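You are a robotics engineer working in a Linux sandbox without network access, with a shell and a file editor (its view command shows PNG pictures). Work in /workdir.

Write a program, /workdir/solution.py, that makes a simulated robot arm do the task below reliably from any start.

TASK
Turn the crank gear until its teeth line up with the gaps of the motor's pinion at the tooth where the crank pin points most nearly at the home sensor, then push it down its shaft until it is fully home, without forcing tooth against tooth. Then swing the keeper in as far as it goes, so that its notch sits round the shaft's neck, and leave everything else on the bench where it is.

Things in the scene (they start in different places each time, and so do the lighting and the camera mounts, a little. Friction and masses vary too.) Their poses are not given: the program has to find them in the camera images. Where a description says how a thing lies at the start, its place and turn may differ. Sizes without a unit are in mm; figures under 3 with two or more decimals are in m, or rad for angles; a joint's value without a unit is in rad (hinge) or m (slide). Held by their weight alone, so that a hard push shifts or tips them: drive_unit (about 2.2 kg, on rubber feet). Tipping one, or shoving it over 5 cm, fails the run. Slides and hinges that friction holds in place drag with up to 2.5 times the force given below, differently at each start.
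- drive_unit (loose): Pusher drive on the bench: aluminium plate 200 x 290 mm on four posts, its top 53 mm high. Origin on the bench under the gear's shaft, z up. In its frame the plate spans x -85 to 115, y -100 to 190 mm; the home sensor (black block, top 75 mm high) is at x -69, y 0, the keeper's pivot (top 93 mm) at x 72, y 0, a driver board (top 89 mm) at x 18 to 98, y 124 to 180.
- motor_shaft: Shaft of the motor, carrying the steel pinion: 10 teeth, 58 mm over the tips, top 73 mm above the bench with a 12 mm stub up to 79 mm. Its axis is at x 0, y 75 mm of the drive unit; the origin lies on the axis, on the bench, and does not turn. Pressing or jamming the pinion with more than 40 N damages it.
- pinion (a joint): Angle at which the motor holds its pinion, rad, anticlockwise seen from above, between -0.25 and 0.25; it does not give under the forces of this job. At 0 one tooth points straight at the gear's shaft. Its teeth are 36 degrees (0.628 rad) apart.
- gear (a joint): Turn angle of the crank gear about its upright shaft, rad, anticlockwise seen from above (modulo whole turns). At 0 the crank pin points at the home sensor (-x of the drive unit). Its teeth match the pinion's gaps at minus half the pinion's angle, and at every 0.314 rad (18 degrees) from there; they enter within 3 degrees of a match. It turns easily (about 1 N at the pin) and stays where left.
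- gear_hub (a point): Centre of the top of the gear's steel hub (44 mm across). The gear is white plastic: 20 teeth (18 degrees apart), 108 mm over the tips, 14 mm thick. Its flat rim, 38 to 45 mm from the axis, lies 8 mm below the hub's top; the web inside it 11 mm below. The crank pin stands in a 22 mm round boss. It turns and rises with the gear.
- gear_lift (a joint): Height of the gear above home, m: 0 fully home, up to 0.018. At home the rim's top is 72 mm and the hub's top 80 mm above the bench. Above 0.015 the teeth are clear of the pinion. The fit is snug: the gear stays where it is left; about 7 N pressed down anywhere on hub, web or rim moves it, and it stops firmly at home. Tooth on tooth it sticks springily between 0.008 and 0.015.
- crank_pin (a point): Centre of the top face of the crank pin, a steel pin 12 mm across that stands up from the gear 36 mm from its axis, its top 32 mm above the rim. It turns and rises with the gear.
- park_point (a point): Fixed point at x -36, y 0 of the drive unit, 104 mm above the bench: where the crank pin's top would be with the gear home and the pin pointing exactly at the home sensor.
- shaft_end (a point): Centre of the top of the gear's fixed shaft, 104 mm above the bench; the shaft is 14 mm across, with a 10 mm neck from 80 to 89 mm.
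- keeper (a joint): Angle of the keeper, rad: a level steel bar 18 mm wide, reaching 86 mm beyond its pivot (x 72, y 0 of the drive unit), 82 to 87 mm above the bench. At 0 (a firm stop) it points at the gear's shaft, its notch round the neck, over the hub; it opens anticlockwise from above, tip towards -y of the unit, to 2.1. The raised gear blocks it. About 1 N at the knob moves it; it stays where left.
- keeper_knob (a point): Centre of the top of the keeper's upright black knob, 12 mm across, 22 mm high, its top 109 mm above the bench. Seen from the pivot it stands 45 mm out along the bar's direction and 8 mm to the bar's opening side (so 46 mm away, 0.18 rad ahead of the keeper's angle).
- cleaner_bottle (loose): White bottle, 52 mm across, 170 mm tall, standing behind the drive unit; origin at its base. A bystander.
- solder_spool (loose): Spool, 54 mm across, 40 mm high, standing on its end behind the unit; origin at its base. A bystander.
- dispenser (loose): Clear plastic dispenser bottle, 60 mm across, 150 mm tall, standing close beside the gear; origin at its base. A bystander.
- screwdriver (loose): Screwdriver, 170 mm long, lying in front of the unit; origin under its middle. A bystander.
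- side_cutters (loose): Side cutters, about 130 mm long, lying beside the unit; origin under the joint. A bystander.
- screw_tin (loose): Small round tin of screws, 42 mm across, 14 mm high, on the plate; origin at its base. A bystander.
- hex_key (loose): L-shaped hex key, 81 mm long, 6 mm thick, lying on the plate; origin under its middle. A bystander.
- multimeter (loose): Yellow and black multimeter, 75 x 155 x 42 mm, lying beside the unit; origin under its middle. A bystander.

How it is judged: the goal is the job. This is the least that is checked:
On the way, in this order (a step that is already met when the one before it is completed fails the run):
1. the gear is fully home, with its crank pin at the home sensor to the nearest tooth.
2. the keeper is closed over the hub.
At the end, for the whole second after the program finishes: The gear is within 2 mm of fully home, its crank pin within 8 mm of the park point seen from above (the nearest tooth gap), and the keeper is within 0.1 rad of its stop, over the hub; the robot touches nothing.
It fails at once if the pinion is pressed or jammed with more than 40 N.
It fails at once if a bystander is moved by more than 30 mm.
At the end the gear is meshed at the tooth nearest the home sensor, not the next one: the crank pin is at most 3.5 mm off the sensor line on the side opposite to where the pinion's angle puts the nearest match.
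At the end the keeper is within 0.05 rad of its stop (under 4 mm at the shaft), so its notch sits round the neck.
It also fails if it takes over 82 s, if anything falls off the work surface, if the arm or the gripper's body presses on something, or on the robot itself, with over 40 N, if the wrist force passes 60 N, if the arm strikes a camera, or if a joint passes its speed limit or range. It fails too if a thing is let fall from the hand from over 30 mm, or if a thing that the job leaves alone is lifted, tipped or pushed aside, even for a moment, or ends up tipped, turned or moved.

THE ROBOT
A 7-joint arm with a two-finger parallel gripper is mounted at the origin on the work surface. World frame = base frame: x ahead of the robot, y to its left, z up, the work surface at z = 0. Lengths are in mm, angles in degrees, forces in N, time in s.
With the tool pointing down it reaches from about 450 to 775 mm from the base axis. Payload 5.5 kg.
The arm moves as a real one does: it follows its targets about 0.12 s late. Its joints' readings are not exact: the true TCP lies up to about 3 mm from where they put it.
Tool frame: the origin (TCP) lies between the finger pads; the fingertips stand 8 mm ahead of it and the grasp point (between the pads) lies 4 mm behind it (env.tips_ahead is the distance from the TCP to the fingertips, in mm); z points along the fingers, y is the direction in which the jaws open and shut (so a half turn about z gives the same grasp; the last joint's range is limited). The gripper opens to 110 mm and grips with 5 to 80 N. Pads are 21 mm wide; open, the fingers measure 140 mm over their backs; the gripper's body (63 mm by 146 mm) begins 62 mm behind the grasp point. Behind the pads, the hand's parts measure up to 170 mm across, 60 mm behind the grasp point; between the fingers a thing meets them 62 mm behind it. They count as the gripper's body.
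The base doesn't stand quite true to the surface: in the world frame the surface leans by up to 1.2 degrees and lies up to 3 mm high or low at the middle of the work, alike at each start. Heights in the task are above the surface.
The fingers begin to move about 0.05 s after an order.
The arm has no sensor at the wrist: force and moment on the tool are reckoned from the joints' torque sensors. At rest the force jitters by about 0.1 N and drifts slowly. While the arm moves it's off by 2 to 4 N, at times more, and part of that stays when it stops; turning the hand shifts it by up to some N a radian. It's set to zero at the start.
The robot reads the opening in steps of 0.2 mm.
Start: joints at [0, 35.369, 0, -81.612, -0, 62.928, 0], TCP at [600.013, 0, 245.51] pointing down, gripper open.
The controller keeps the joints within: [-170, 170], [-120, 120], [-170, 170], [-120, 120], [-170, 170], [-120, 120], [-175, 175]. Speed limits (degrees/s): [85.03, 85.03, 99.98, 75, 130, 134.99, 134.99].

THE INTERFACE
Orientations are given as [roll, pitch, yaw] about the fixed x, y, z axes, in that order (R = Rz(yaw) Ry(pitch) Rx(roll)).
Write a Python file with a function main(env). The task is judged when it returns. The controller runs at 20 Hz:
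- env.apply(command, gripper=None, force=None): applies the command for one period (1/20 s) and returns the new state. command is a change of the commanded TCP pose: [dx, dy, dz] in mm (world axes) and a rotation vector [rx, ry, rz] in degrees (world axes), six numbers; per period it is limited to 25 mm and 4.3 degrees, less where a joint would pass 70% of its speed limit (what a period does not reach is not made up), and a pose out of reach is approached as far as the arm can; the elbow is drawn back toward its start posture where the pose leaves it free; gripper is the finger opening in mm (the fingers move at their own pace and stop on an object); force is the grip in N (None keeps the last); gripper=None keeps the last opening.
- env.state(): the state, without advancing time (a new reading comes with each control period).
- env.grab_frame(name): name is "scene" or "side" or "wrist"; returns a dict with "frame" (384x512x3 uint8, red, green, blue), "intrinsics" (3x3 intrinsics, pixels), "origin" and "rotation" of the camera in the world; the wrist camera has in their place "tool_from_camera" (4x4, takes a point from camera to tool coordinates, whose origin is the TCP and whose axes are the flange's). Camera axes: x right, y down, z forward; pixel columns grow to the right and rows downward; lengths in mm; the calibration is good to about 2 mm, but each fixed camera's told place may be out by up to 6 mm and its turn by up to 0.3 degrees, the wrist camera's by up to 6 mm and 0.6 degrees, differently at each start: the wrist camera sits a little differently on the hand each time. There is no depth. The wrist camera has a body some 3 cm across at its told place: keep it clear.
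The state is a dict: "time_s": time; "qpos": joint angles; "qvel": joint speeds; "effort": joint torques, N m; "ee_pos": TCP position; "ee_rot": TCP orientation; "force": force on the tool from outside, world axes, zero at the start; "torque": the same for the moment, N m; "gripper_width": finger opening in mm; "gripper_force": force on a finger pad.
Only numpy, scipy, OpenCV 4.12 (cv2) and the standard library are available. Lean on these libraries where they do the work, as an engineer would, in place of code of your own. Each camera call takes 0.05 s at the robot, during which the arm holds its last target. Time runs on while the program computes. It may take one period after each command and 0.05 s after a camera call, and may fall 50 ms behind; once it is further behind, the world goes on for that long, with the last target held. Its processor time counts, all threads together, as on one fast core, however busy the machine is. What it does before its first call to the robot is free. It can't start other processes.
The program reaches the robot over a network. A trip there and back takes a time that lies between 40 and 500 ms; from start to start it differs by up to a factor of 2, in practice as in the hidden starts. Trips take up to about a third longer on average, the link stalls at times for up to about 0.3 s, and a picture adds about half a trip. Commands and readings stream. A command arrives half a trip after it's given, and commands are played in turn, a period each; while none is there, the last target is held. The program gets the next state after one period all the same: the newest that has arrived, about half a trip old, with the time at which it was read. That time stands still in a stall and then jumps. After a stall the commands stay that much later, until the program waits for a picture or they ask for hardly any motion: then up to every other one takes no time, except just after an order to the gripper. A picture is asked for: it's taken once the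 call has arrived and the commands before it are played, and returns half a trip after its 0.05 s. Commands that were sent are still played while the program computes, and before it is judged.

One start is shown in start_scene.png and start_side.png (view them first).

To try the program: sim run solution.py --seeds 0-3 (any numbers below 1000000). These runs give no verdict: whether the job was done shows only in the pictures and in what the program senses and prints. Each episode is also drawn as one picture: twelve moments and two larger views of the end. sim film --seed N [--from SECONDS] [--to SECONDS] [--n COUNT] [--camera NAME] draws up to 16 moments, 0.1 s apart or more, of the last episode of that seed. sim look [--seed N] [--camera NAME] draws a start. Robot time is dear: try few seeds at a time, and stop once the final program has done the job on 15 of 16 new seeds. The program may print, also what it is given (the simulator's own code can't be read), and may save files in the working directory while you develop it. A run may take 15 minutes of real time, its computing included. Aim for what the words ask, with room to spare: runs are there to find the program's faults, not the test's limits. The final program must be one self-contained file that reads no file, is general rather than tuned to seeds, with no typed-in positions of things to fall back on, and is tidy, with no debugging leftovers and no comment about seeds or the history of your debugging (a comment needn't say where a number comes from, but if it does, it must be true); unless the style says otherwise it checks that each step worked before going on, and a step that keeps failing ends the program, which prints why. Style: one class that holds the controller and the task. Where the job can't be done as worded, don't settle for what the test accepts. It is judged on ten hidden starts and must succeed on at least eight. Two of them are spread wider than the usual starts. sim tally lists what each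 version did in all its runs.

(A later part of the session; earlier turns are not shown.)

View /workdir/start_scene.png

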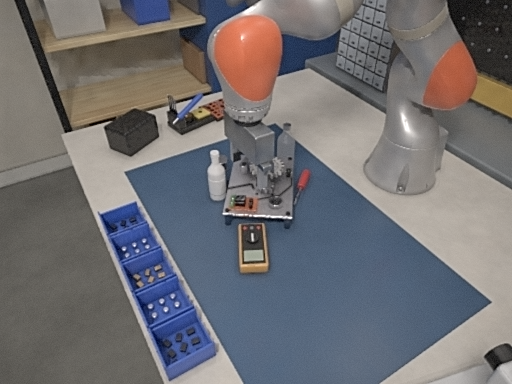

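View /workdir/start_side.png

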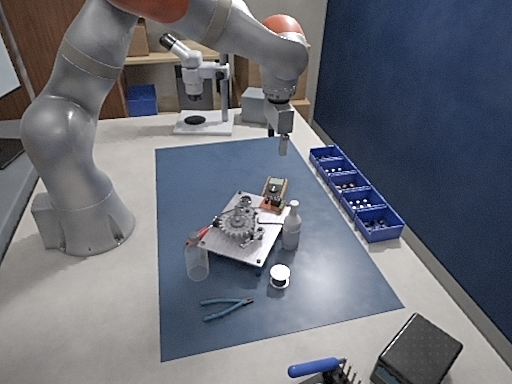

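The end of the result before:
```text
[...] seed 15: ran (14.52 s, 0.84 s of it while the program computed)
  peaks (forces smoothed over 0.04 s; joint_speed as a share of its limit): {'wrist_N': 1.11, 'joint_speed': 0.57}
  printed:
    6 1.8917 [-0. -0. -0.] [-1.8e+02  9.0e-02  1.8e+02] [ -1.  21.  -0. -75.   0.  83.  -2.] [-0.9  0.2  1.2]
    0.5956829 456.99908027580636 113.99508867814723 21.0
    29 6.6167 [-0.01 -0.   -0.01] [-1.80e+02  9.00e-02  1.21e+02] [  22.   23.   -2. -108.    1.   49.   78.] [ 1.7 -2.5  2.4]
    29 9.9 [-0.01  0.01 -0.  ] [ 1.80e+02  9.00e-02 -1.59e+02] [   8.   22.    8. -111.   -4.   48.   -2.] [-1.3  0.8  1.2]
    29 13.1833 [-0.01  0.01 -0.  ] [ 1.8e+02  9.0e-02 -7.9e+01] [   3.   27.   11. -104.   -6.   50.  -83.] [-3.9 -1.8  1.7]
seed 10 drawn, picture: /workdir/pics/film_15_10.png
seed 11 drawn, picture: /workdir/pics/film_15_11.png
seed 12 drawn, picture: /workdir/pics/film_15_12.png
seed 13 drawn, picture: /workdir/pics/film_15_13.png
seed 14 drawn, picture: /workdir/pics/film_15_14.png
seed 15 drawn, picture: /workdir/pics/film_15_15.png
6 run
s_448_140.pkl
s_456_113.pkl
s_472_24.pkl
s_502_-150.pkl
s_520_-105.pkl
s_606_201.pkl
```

```bash
cd /workdir; python3 -c "
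import pickle,glob,cv2,numpy as np
rows=[np.hstack([f['frame'][...,::-1] for f,s in pickle.load(open(p,'rb'))[0]]) for p in sorted(glob.glob('data/s_*'))]
cv2.imwrite('dev/m.png',np.vstack(rows[:3]));cv2.imwrite('dev/a.png',np.vstack(rows[3:]))"
```

View /workdir/dev/m.png

View /workdir/dev/a.png

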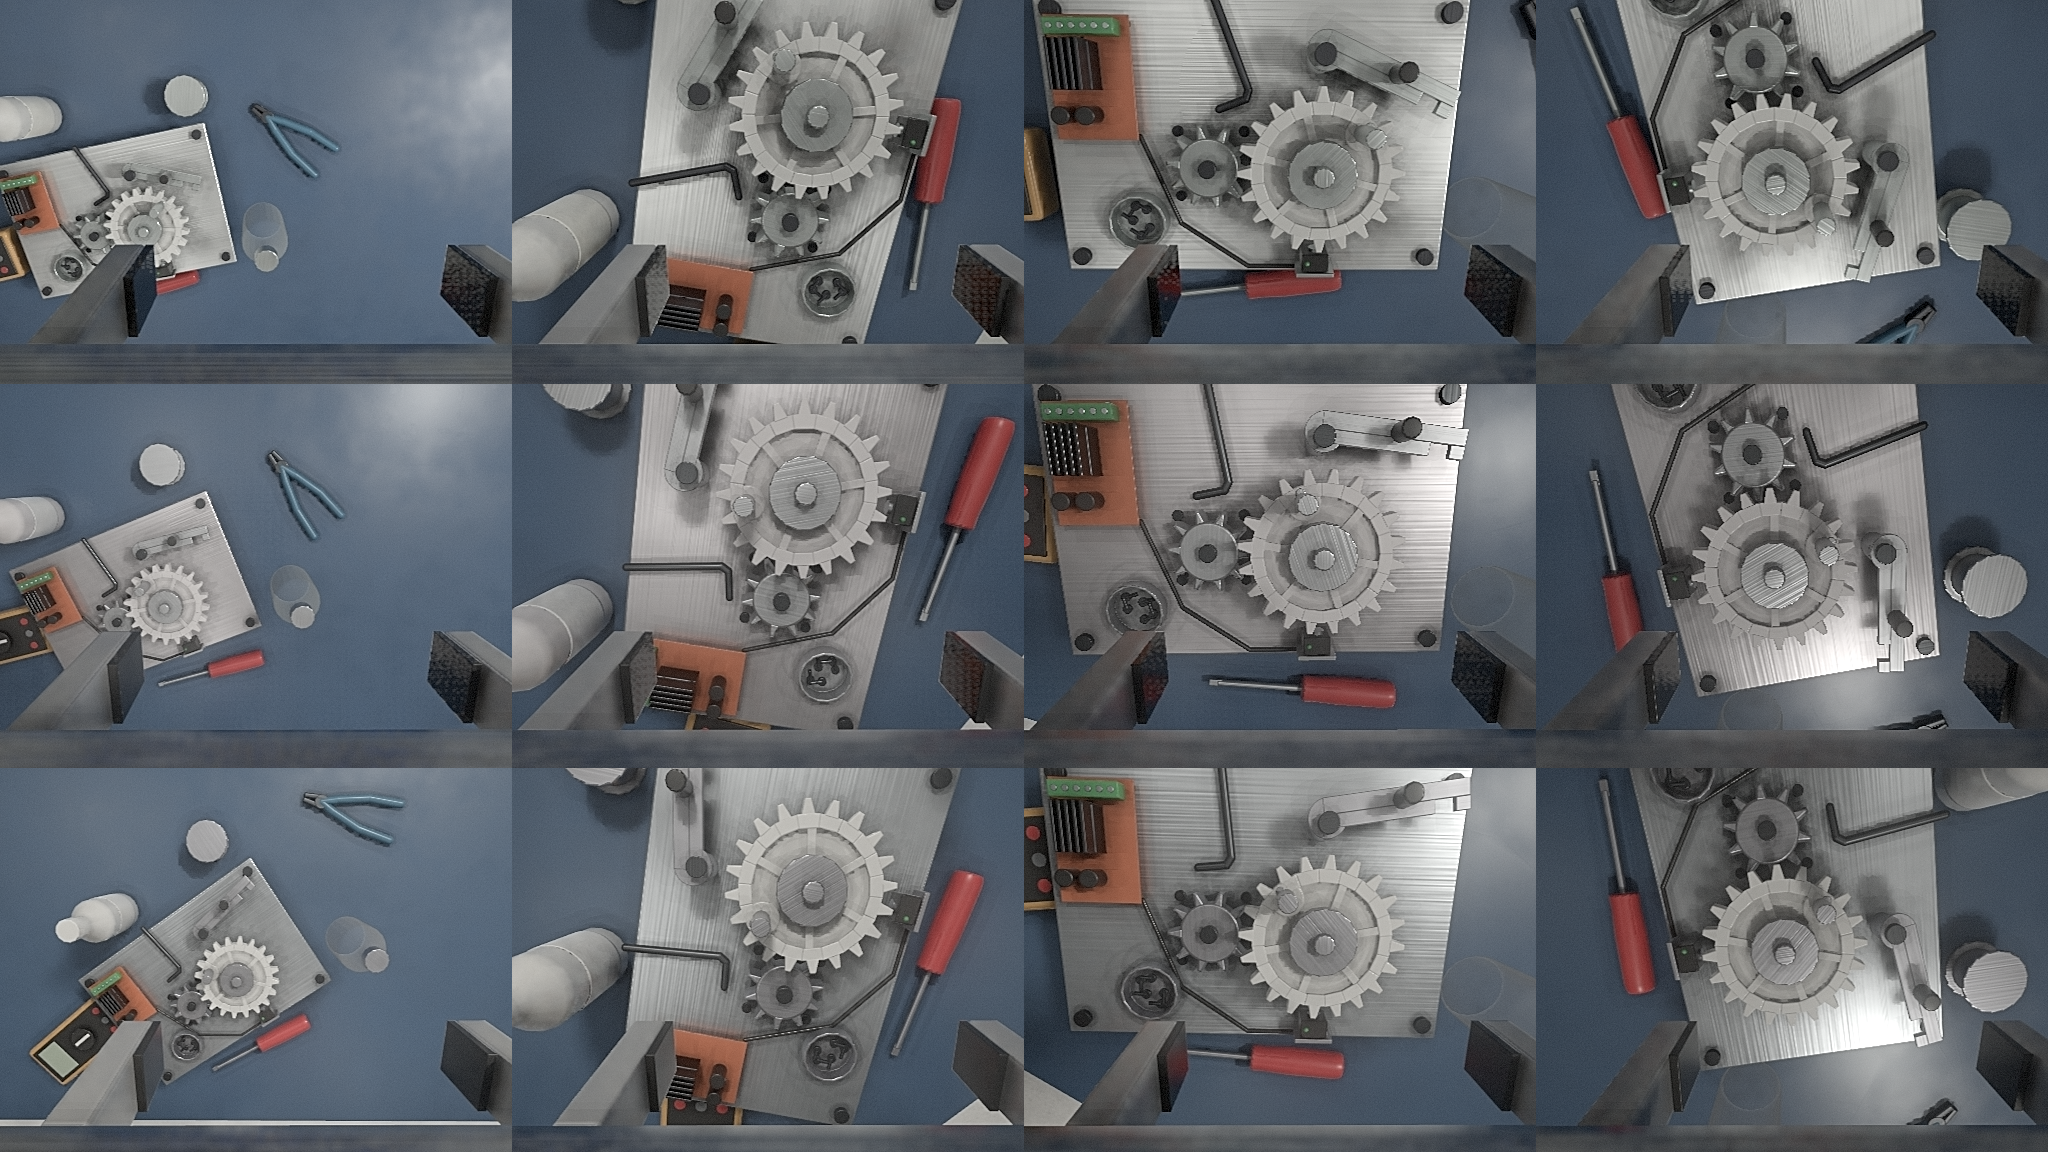

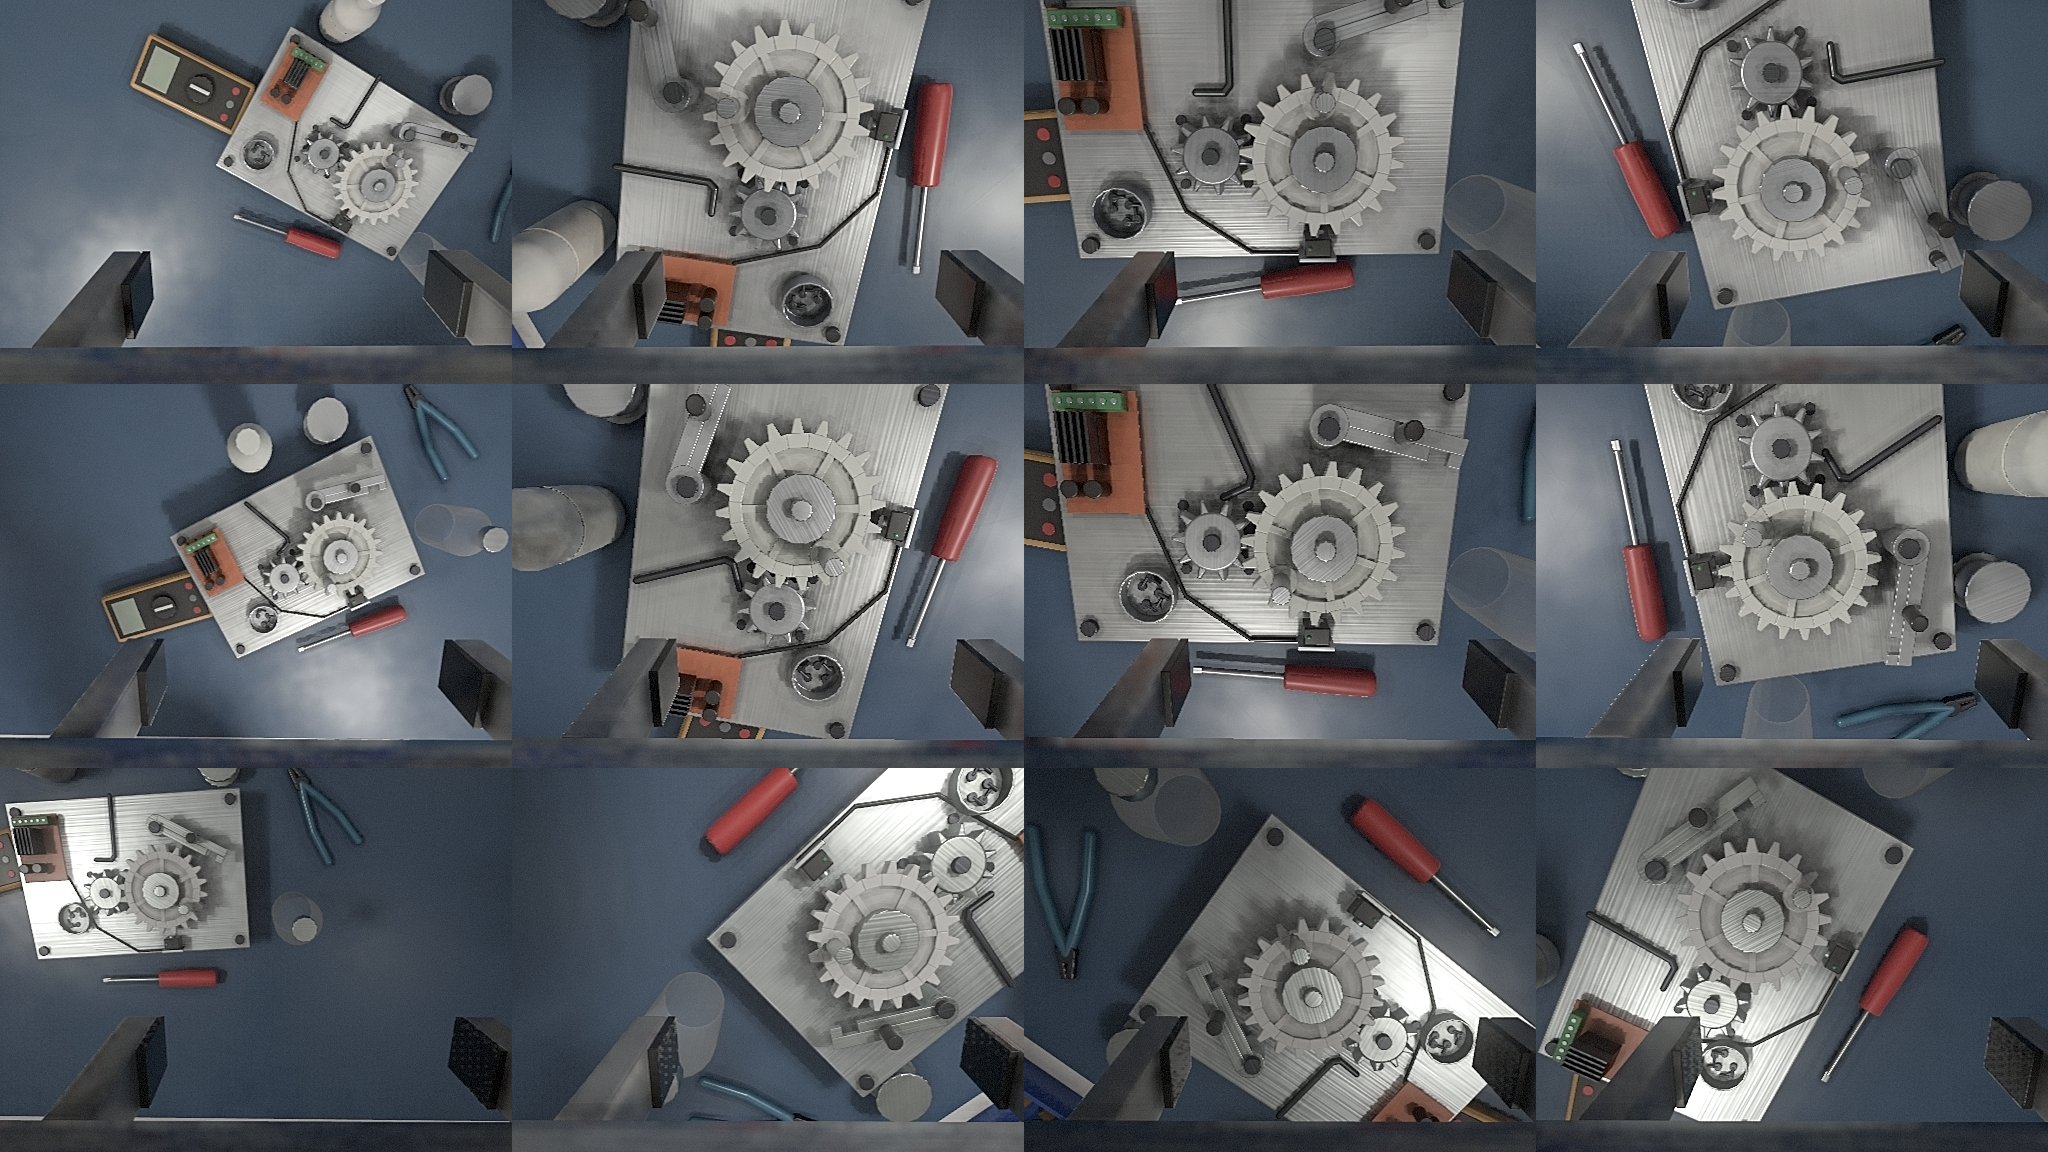

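```bash
cd /workdir; cat > dev/fit0.py <<'E'
import pickle,glob,cv2,numpy as np,time
from scipy.spatial.transform import Rotation as Ro
from scipy.optimize import least_squares
from scipy.ndimage import map_coordinates
np.set_printoptions(precision=2,suppress=True,linewidth=200)
def pose(p,e):
    W=np.eye(4);W[:3,:3]=Ro.from_euler('xyz',e,degrees=True).as_matrix();W[:3,3]=p;return W
def P(v,p): 
    f,s=v; return np.linalg.inv(pose(s['ee_pos'],s['ee_rot'])@f['tool_from_camera']@pose(p[6:9],p[9:12]))@pose(p[:3],p[3:6])
def proj(v,p,X):
    q=(X@P(v,p)[:3,:3].T+P(v,p)[:3,3])@v[0]['intrinsics'].T; return q[...,:2]/q[...,2:]
def circ(x,y,z,r,n):
    a=np.arange(n)*2*np.pi/n;N=np.c_[np.cos(a),np.sin(a),0*a];return np.array([x,y,z])+r*N,N
def model():
    L=[]
    for a,b,n in [((-85,-100),(115,-100),(0,-1)),((115,-100),(115,190),(1,0)),((-85,190),(115,190),(0,1)),((-85,-100),(-85,190),(-1,0))]:
        t=np.linspace(.03,.97,40)[:,None];X=np.c_[np.array(a)*(1-t)+np.array(b)*t,np.full(40,53)];L.append((X,np.tile([*n,0],(40,1)),0))
    L.append((*circ(72,0,93,6,24),1));L.append((*circ(0,75,79,6,24),1))
    L.append((*circ(0,0,97,22,40),1))
    return np.vstack([l[0] for l in L]),np.vstack([l[1] for l in L]),np.concatenate([[l[2]]*len(l[0]) for l in L])
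def fit(views,U):
    p=np.zeros(12);p[:3]=U[:3,3];p[5]=np.degrees(np.arctan2(U[1,0],U[0,0]));p0=p.copy()
    sig=np.array([50,50,3,1,1,20,4,4,4,.5,.5,.5])
    X,N,ch=model();ims=[]
    for f,s in views:
        im=cv2.GaussianBlur(f['frame'].astype(np.float32),(0,0),.8);r,g,b=cv2.split(im)
        ims.append([400*(b-r)/(r+g+b+15),(r+g+b)/3])
    for R in (20,14,8,5,3,3):
        M=[]
        for v,im in zip(views,ims):
            q=proj(v,p,X);t=proj(v,p,X+np.cross(N,[0,0,1])*.1)-q;n=np.c_[t[:,1],-t[:,0]];n/=np.linalg.norm(n,axis=1)[:,None]
            n*=np.sign(((proj(v,p,X+N*.1)-q)*n).sum(1))[:,None]
            d=np.arange(-R,R+.1,.25);S=q[:,None]+d[None,:,None]*n[:,None]
            pr=np.where(ch[:,None]==0,*[map_coordinates(i,[S[...,1],S[...,0]],order=1,mode='nearest') for i in im])
            g=(pr[:,4:]-pr[:,:-4]);k=(g*np.exp(-.5*(d[2:-2]/R)**2)).argmax(1)
            ok=(g[np.arange(len(k)),k]>4)&(q[:,0]>3)&(q[:,0]<508)&(q[:,1]>3)&(q[:,1]<310)&~((q[:,1]>235)&((q[:,0]<165)|(q[:,0]>420)))
            M.append((ok,(q+n*d[2:-2][k][:,None])[ok],n[ok]))
        def res(p): return np.concatenate([((proj(v,p,X[ok])-m)*n).sum(1) for v,(ok,m,n) in zip(views,M)]+[(p-p0)/sig])
        r=least_squares(res,p,loss='cauchy',f_scale=R/5,x_scale=sig,max_nfev=10);p=r.x
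    print(p,np.median(abs(r.fun)),len(r.fun));return p
def rect(v,p,cx,cy,z,half,sc):
    a=np.arange(-half,half,1/sc);Y,Xx=np.meshgrid(-a,-a);q=proj(v,p,np.dstack([Xx+cx,Y+cy,0*Y+z])).astype(np.float32)
    return cv2.remap(v[0]['frame'][...,::-1],q,None,cv2.INTER_CUBIC)
if __name__=='__main__':
    G=[];Pn=[]
    for fn in sorted(glob.glob('data/s_*'))[:5]:
        views,U=pickle.load(open(fn,'rb'));p=fit(views[1:],U)
        G.append(np.hstack([rect(v,p,0,0,89,60,5) for v in views[1:]]));Pn.append(np.vstack([rect(v,p,0,75,73,40,5) for v in views[1:]]))
    cv2.imwrite('dev/m.png',np.vstack(G[:3]));cv2.imwrite('dev/a.png',np.hstack(Pn))
E
python3 dev/fit0.py
```

View /workdir/dev/m.png

View /workdir/dev/a.png

```text
[442.4  139.65   0.45   0.05   0.55  11.71  -1.75   1.36   3.99   0.21   0.44   0.05] 0.27817607867362837 452
[456.57 108.07   0.58   0.22   0.5   21.5    3.23   0.98   2.44   0.53   0.42   0.03] 0.41937436831823827 430
[469.98  24.15   0.07   0.27   0.37  34.47  -2.54  -2.6   -0.21   0.02   0.24   0.05] 0.27935339883740673 427
[ 506.45 -158.78   -0.43    0.01    0.71  -29.27    3.25   -2.06   -3.83    0.17    0.16    0.02] 0.28674754739540964 478
[ 525.08 -100.78   -0.45    0.28    0.8    26.24   -1.51   -3.46   -3.76    0.18   -0.42   -0.03] 0.30665505933433734 474
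```

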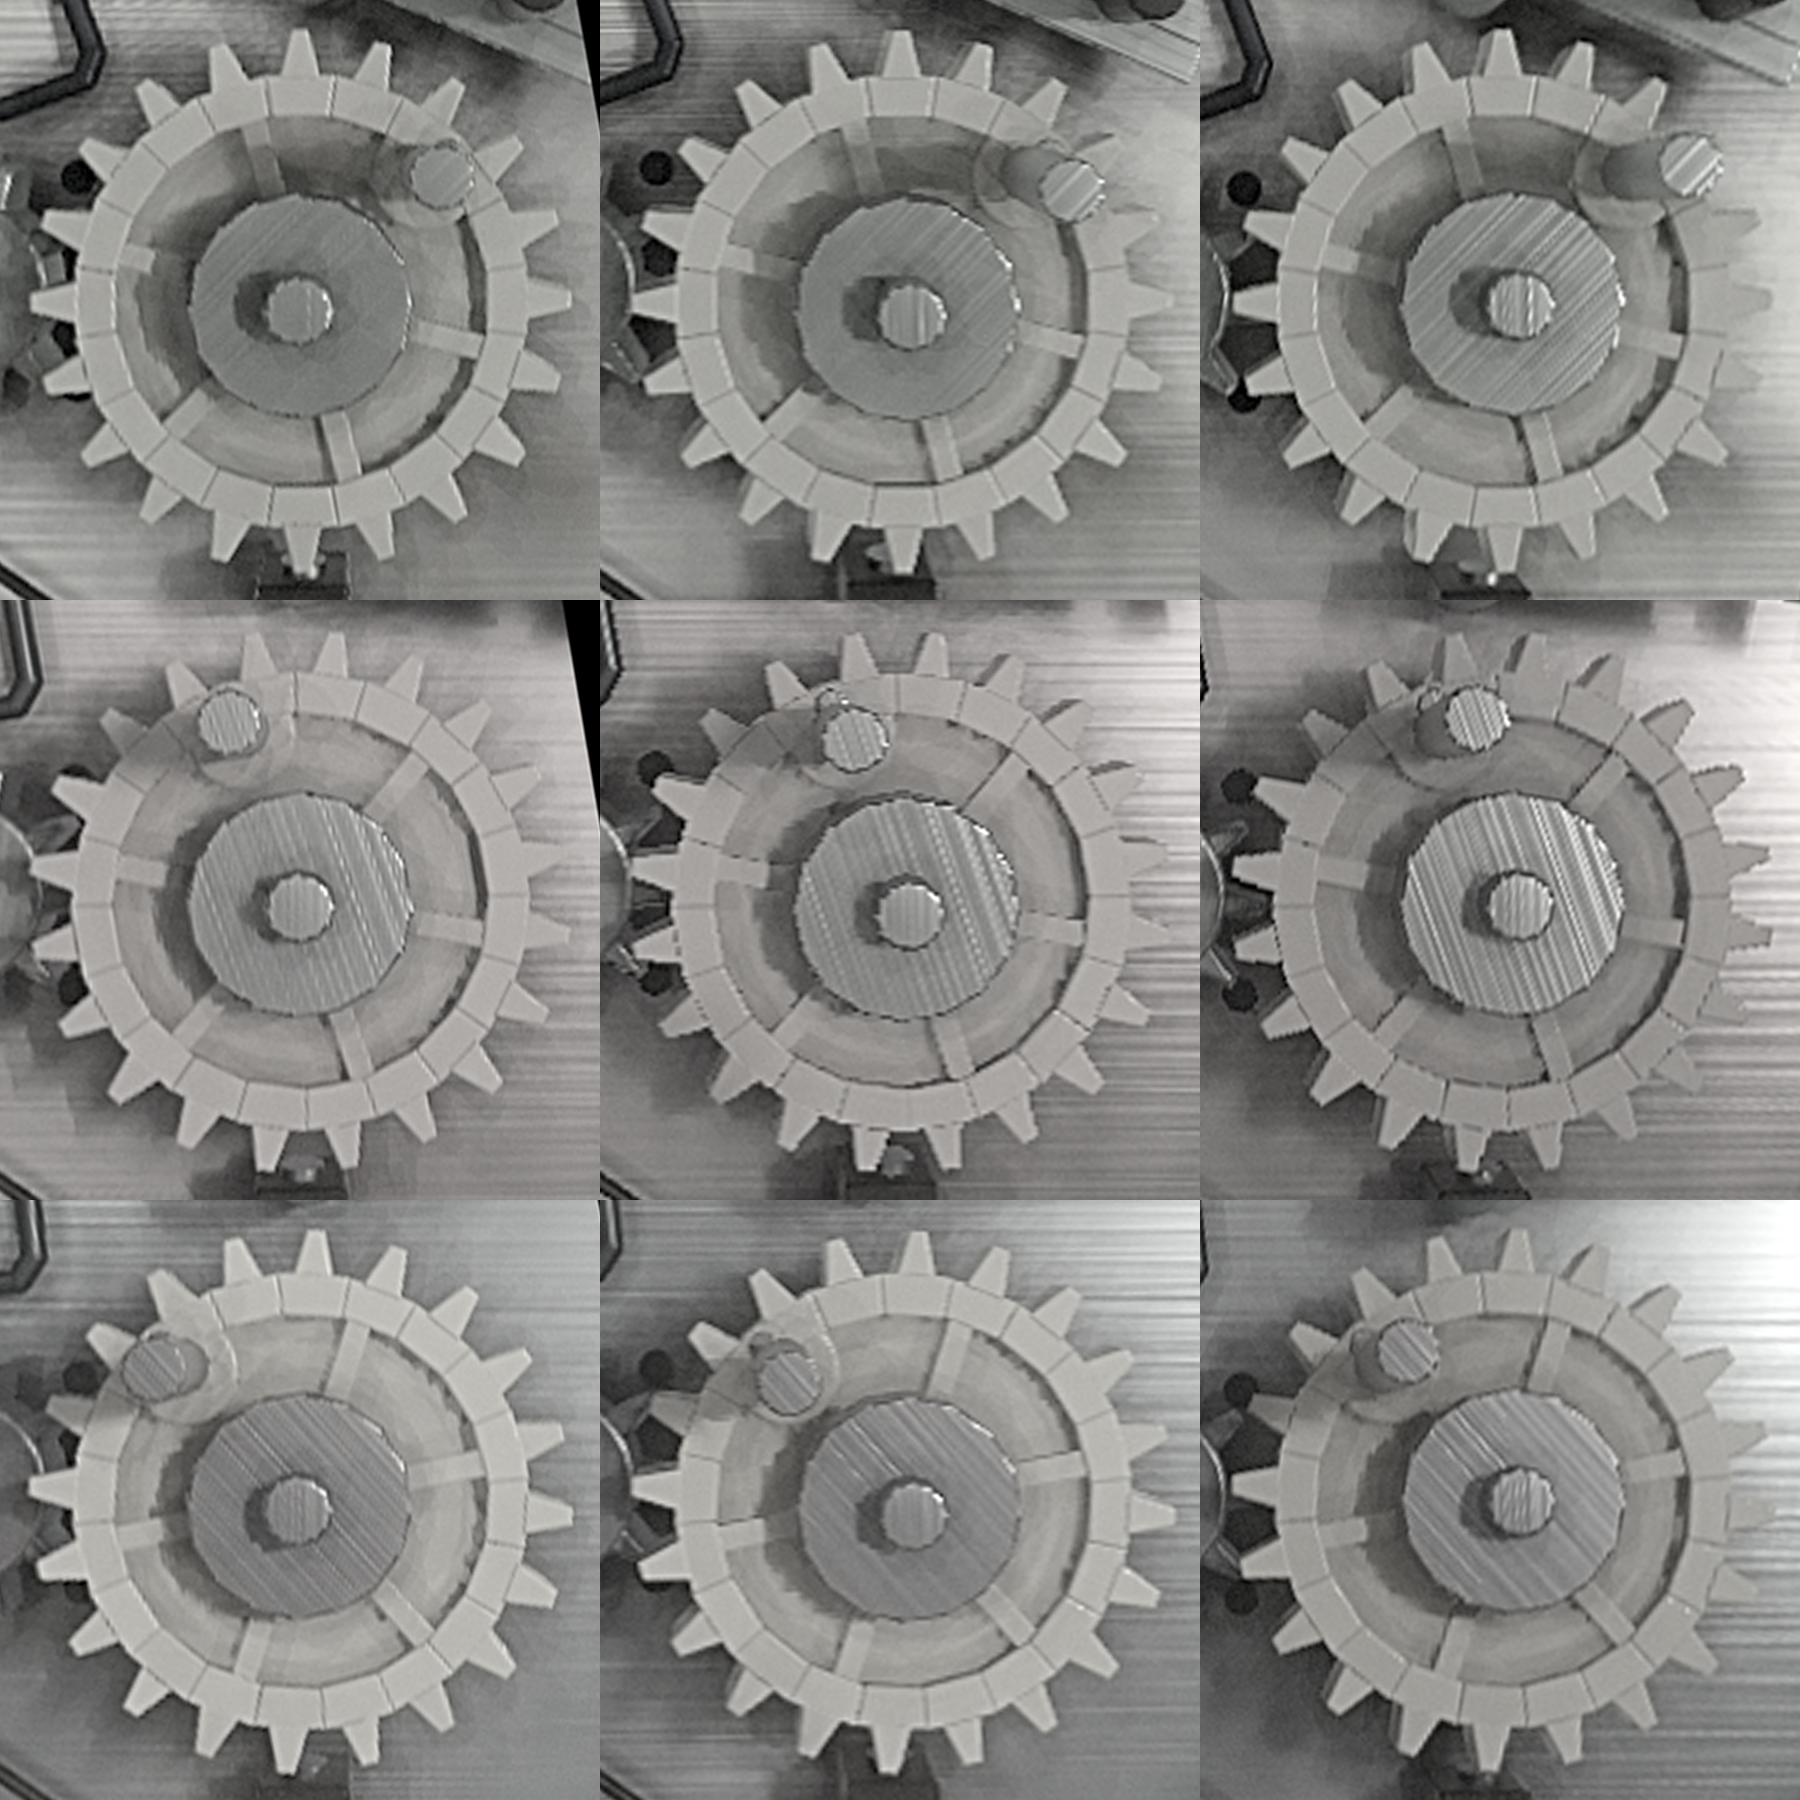

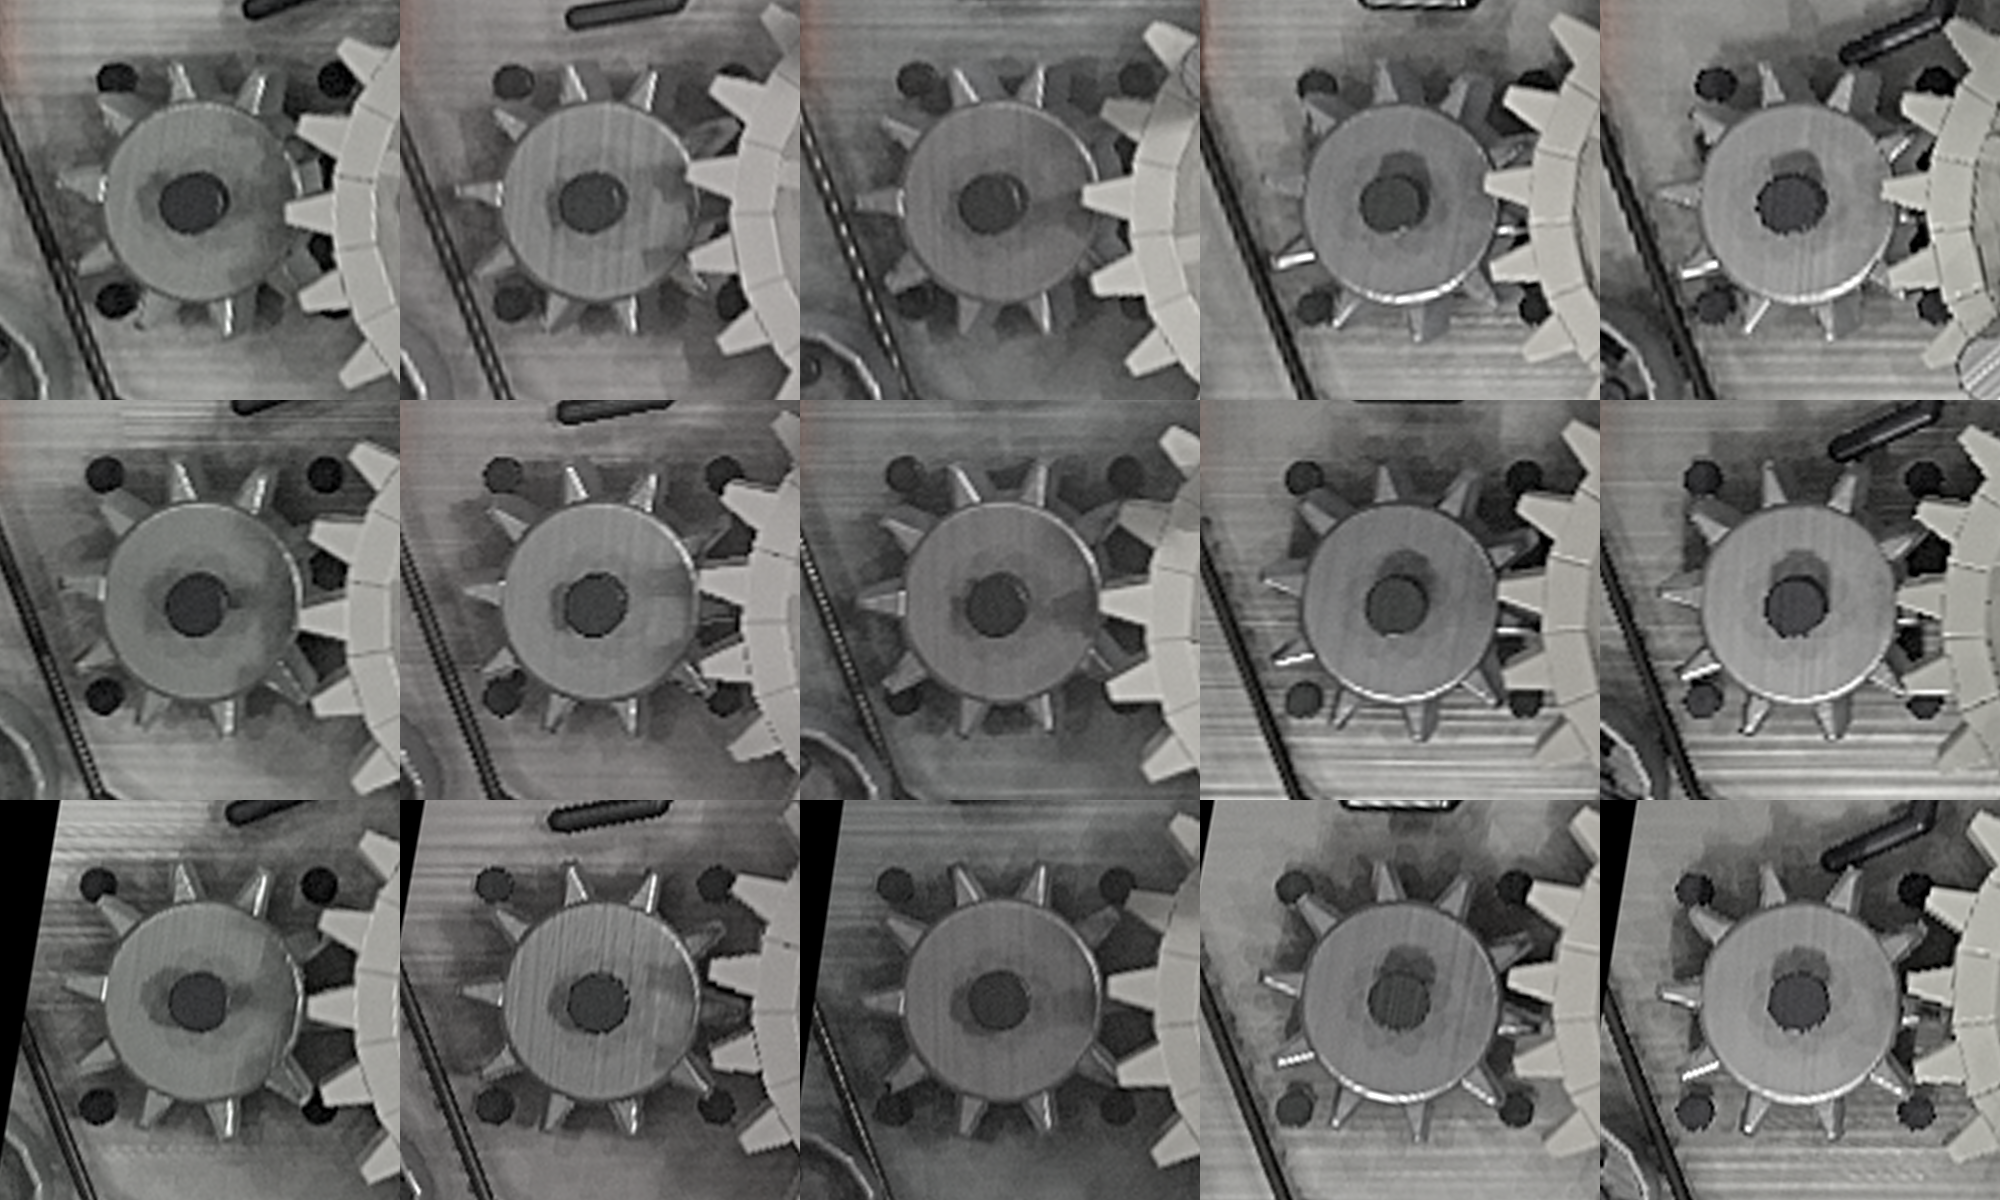

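```bash
cd /workdir; cat > dev/stack.py <<'E'
import sys;sys.path.insert(0,'dev')
from fit0 import *
def samp(v,p,c,z,a,U,V):
    X=np.dstack([c[0]+U*np.cos(a)-V*np.sin(a),c[1]+U*np.sin(a)+V*np.cos(a),0*U+z])
    return cv2.remap(v[0]['frame'].mean(2).astype(np.float32),proj(v,p,X).astype(np.float32),None,cv2.INTER_CUBIC)
def phase(views,p,c,z,n,r,lo,hi):
    A=np.radians(np.arange(lo,hi,.5));s=0
    for v in views:
        X=np.dstack([c[0]+np.outer(r,np.cos(A)),c[1]+np.outer(r,np.sin(A)),np.full((len(r),len(A)),z)])
        I=cv2.remap(v[0]['frame'].mean(2).astype(np.float32),proj(v,p,X).astype(np.float32),None,cv2.INTER_CUBIC).mean(0)
        s=s+((I-I.mean())*np.exp(1j*n*A)).sum()
    return np.angle(s)/n
rows=[]
for fn in sorted(glob.glob('data/s_*'))[:5]:
    views,U=pickle.load(open(fn,'rb'));views=views[1:];p=fit(views,U)
    g=phase(views,p,(0,0),89,20,np.arange(47,52),0,360);q=phase(views,p,(0,75),73,10,np.arange(21,27),-18,198)
    print(np.degrees([g,q]))
    V,Uu=np.meshgrid(np.arange(-10,10,.05),np.arange(-10,10,.05))
    G=np.array([samp(v,p,(0,0),89,g+k*np.pi/10,48-Uu,V) for v in views for k in range(20)])
    Q=np.array([samp(v,p,(0,75),73,q+k*np.pi/5,24-Uu,V) for v in views for k in range(0,6)])
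    nm=lambda a:cv2.normalize(a,None,0,255,cv2.NORM_MINMAX).astype(np.uint8)
    rows.append(np.vstack([nm(G.mean(0)),nm(Q.mean(0)),nm(abs(np.gradient(Q,axis=2)).mean(0))]))
im=cv2.cvtColor(np.hstack(rows),cv2.COLOR_GRAY2BGR);im[::40,::40]=(0,0,255);im[1::40,::40]=(0,0,255);im[::40,1::40]=(0,0,255);im[1::40,1::40]=(0,0,255)
cv2.imwrite('dev/m.png',im)
E
python3 dev/stack.py
```

View /workdir/dev/m.png

```text
[442.4  139.65   0.45   0.05   0.55  11.71  -1.75   1.36   3.99   0.21   0.44   0.05] 0.27817607867362837 452
[ 0.27 10.24]
[456.57 108.07   0.58   0.22   0.5   21.5    3.23   0.98   2.44   0.53   0.42   0.03] 0.41937436831823827 430
[-7.49 12.93]
[469.98  24.15   0.07   0.27   0.37  34.47  -2.54  -2.6   -0.21   0.02   0.24   0.05] 0.27935339883740673 427
[ -3.19 -17.7 ]
[ 506.45 -158.78   -0.43    0.01    0.71  -29.27    3.25   -2.06   -3.83    0.17    0.16    0.02] 0.28674754739540964 478
[-5.09  9.1 ]
[ 525.08 -100.78   -0.45    0.28    0.8    26.24   -1.51   -3.46   -3.76    0.18   -0.42   -0.03] 0.30665505933433734 474
[-4.04 13.8 ]
```

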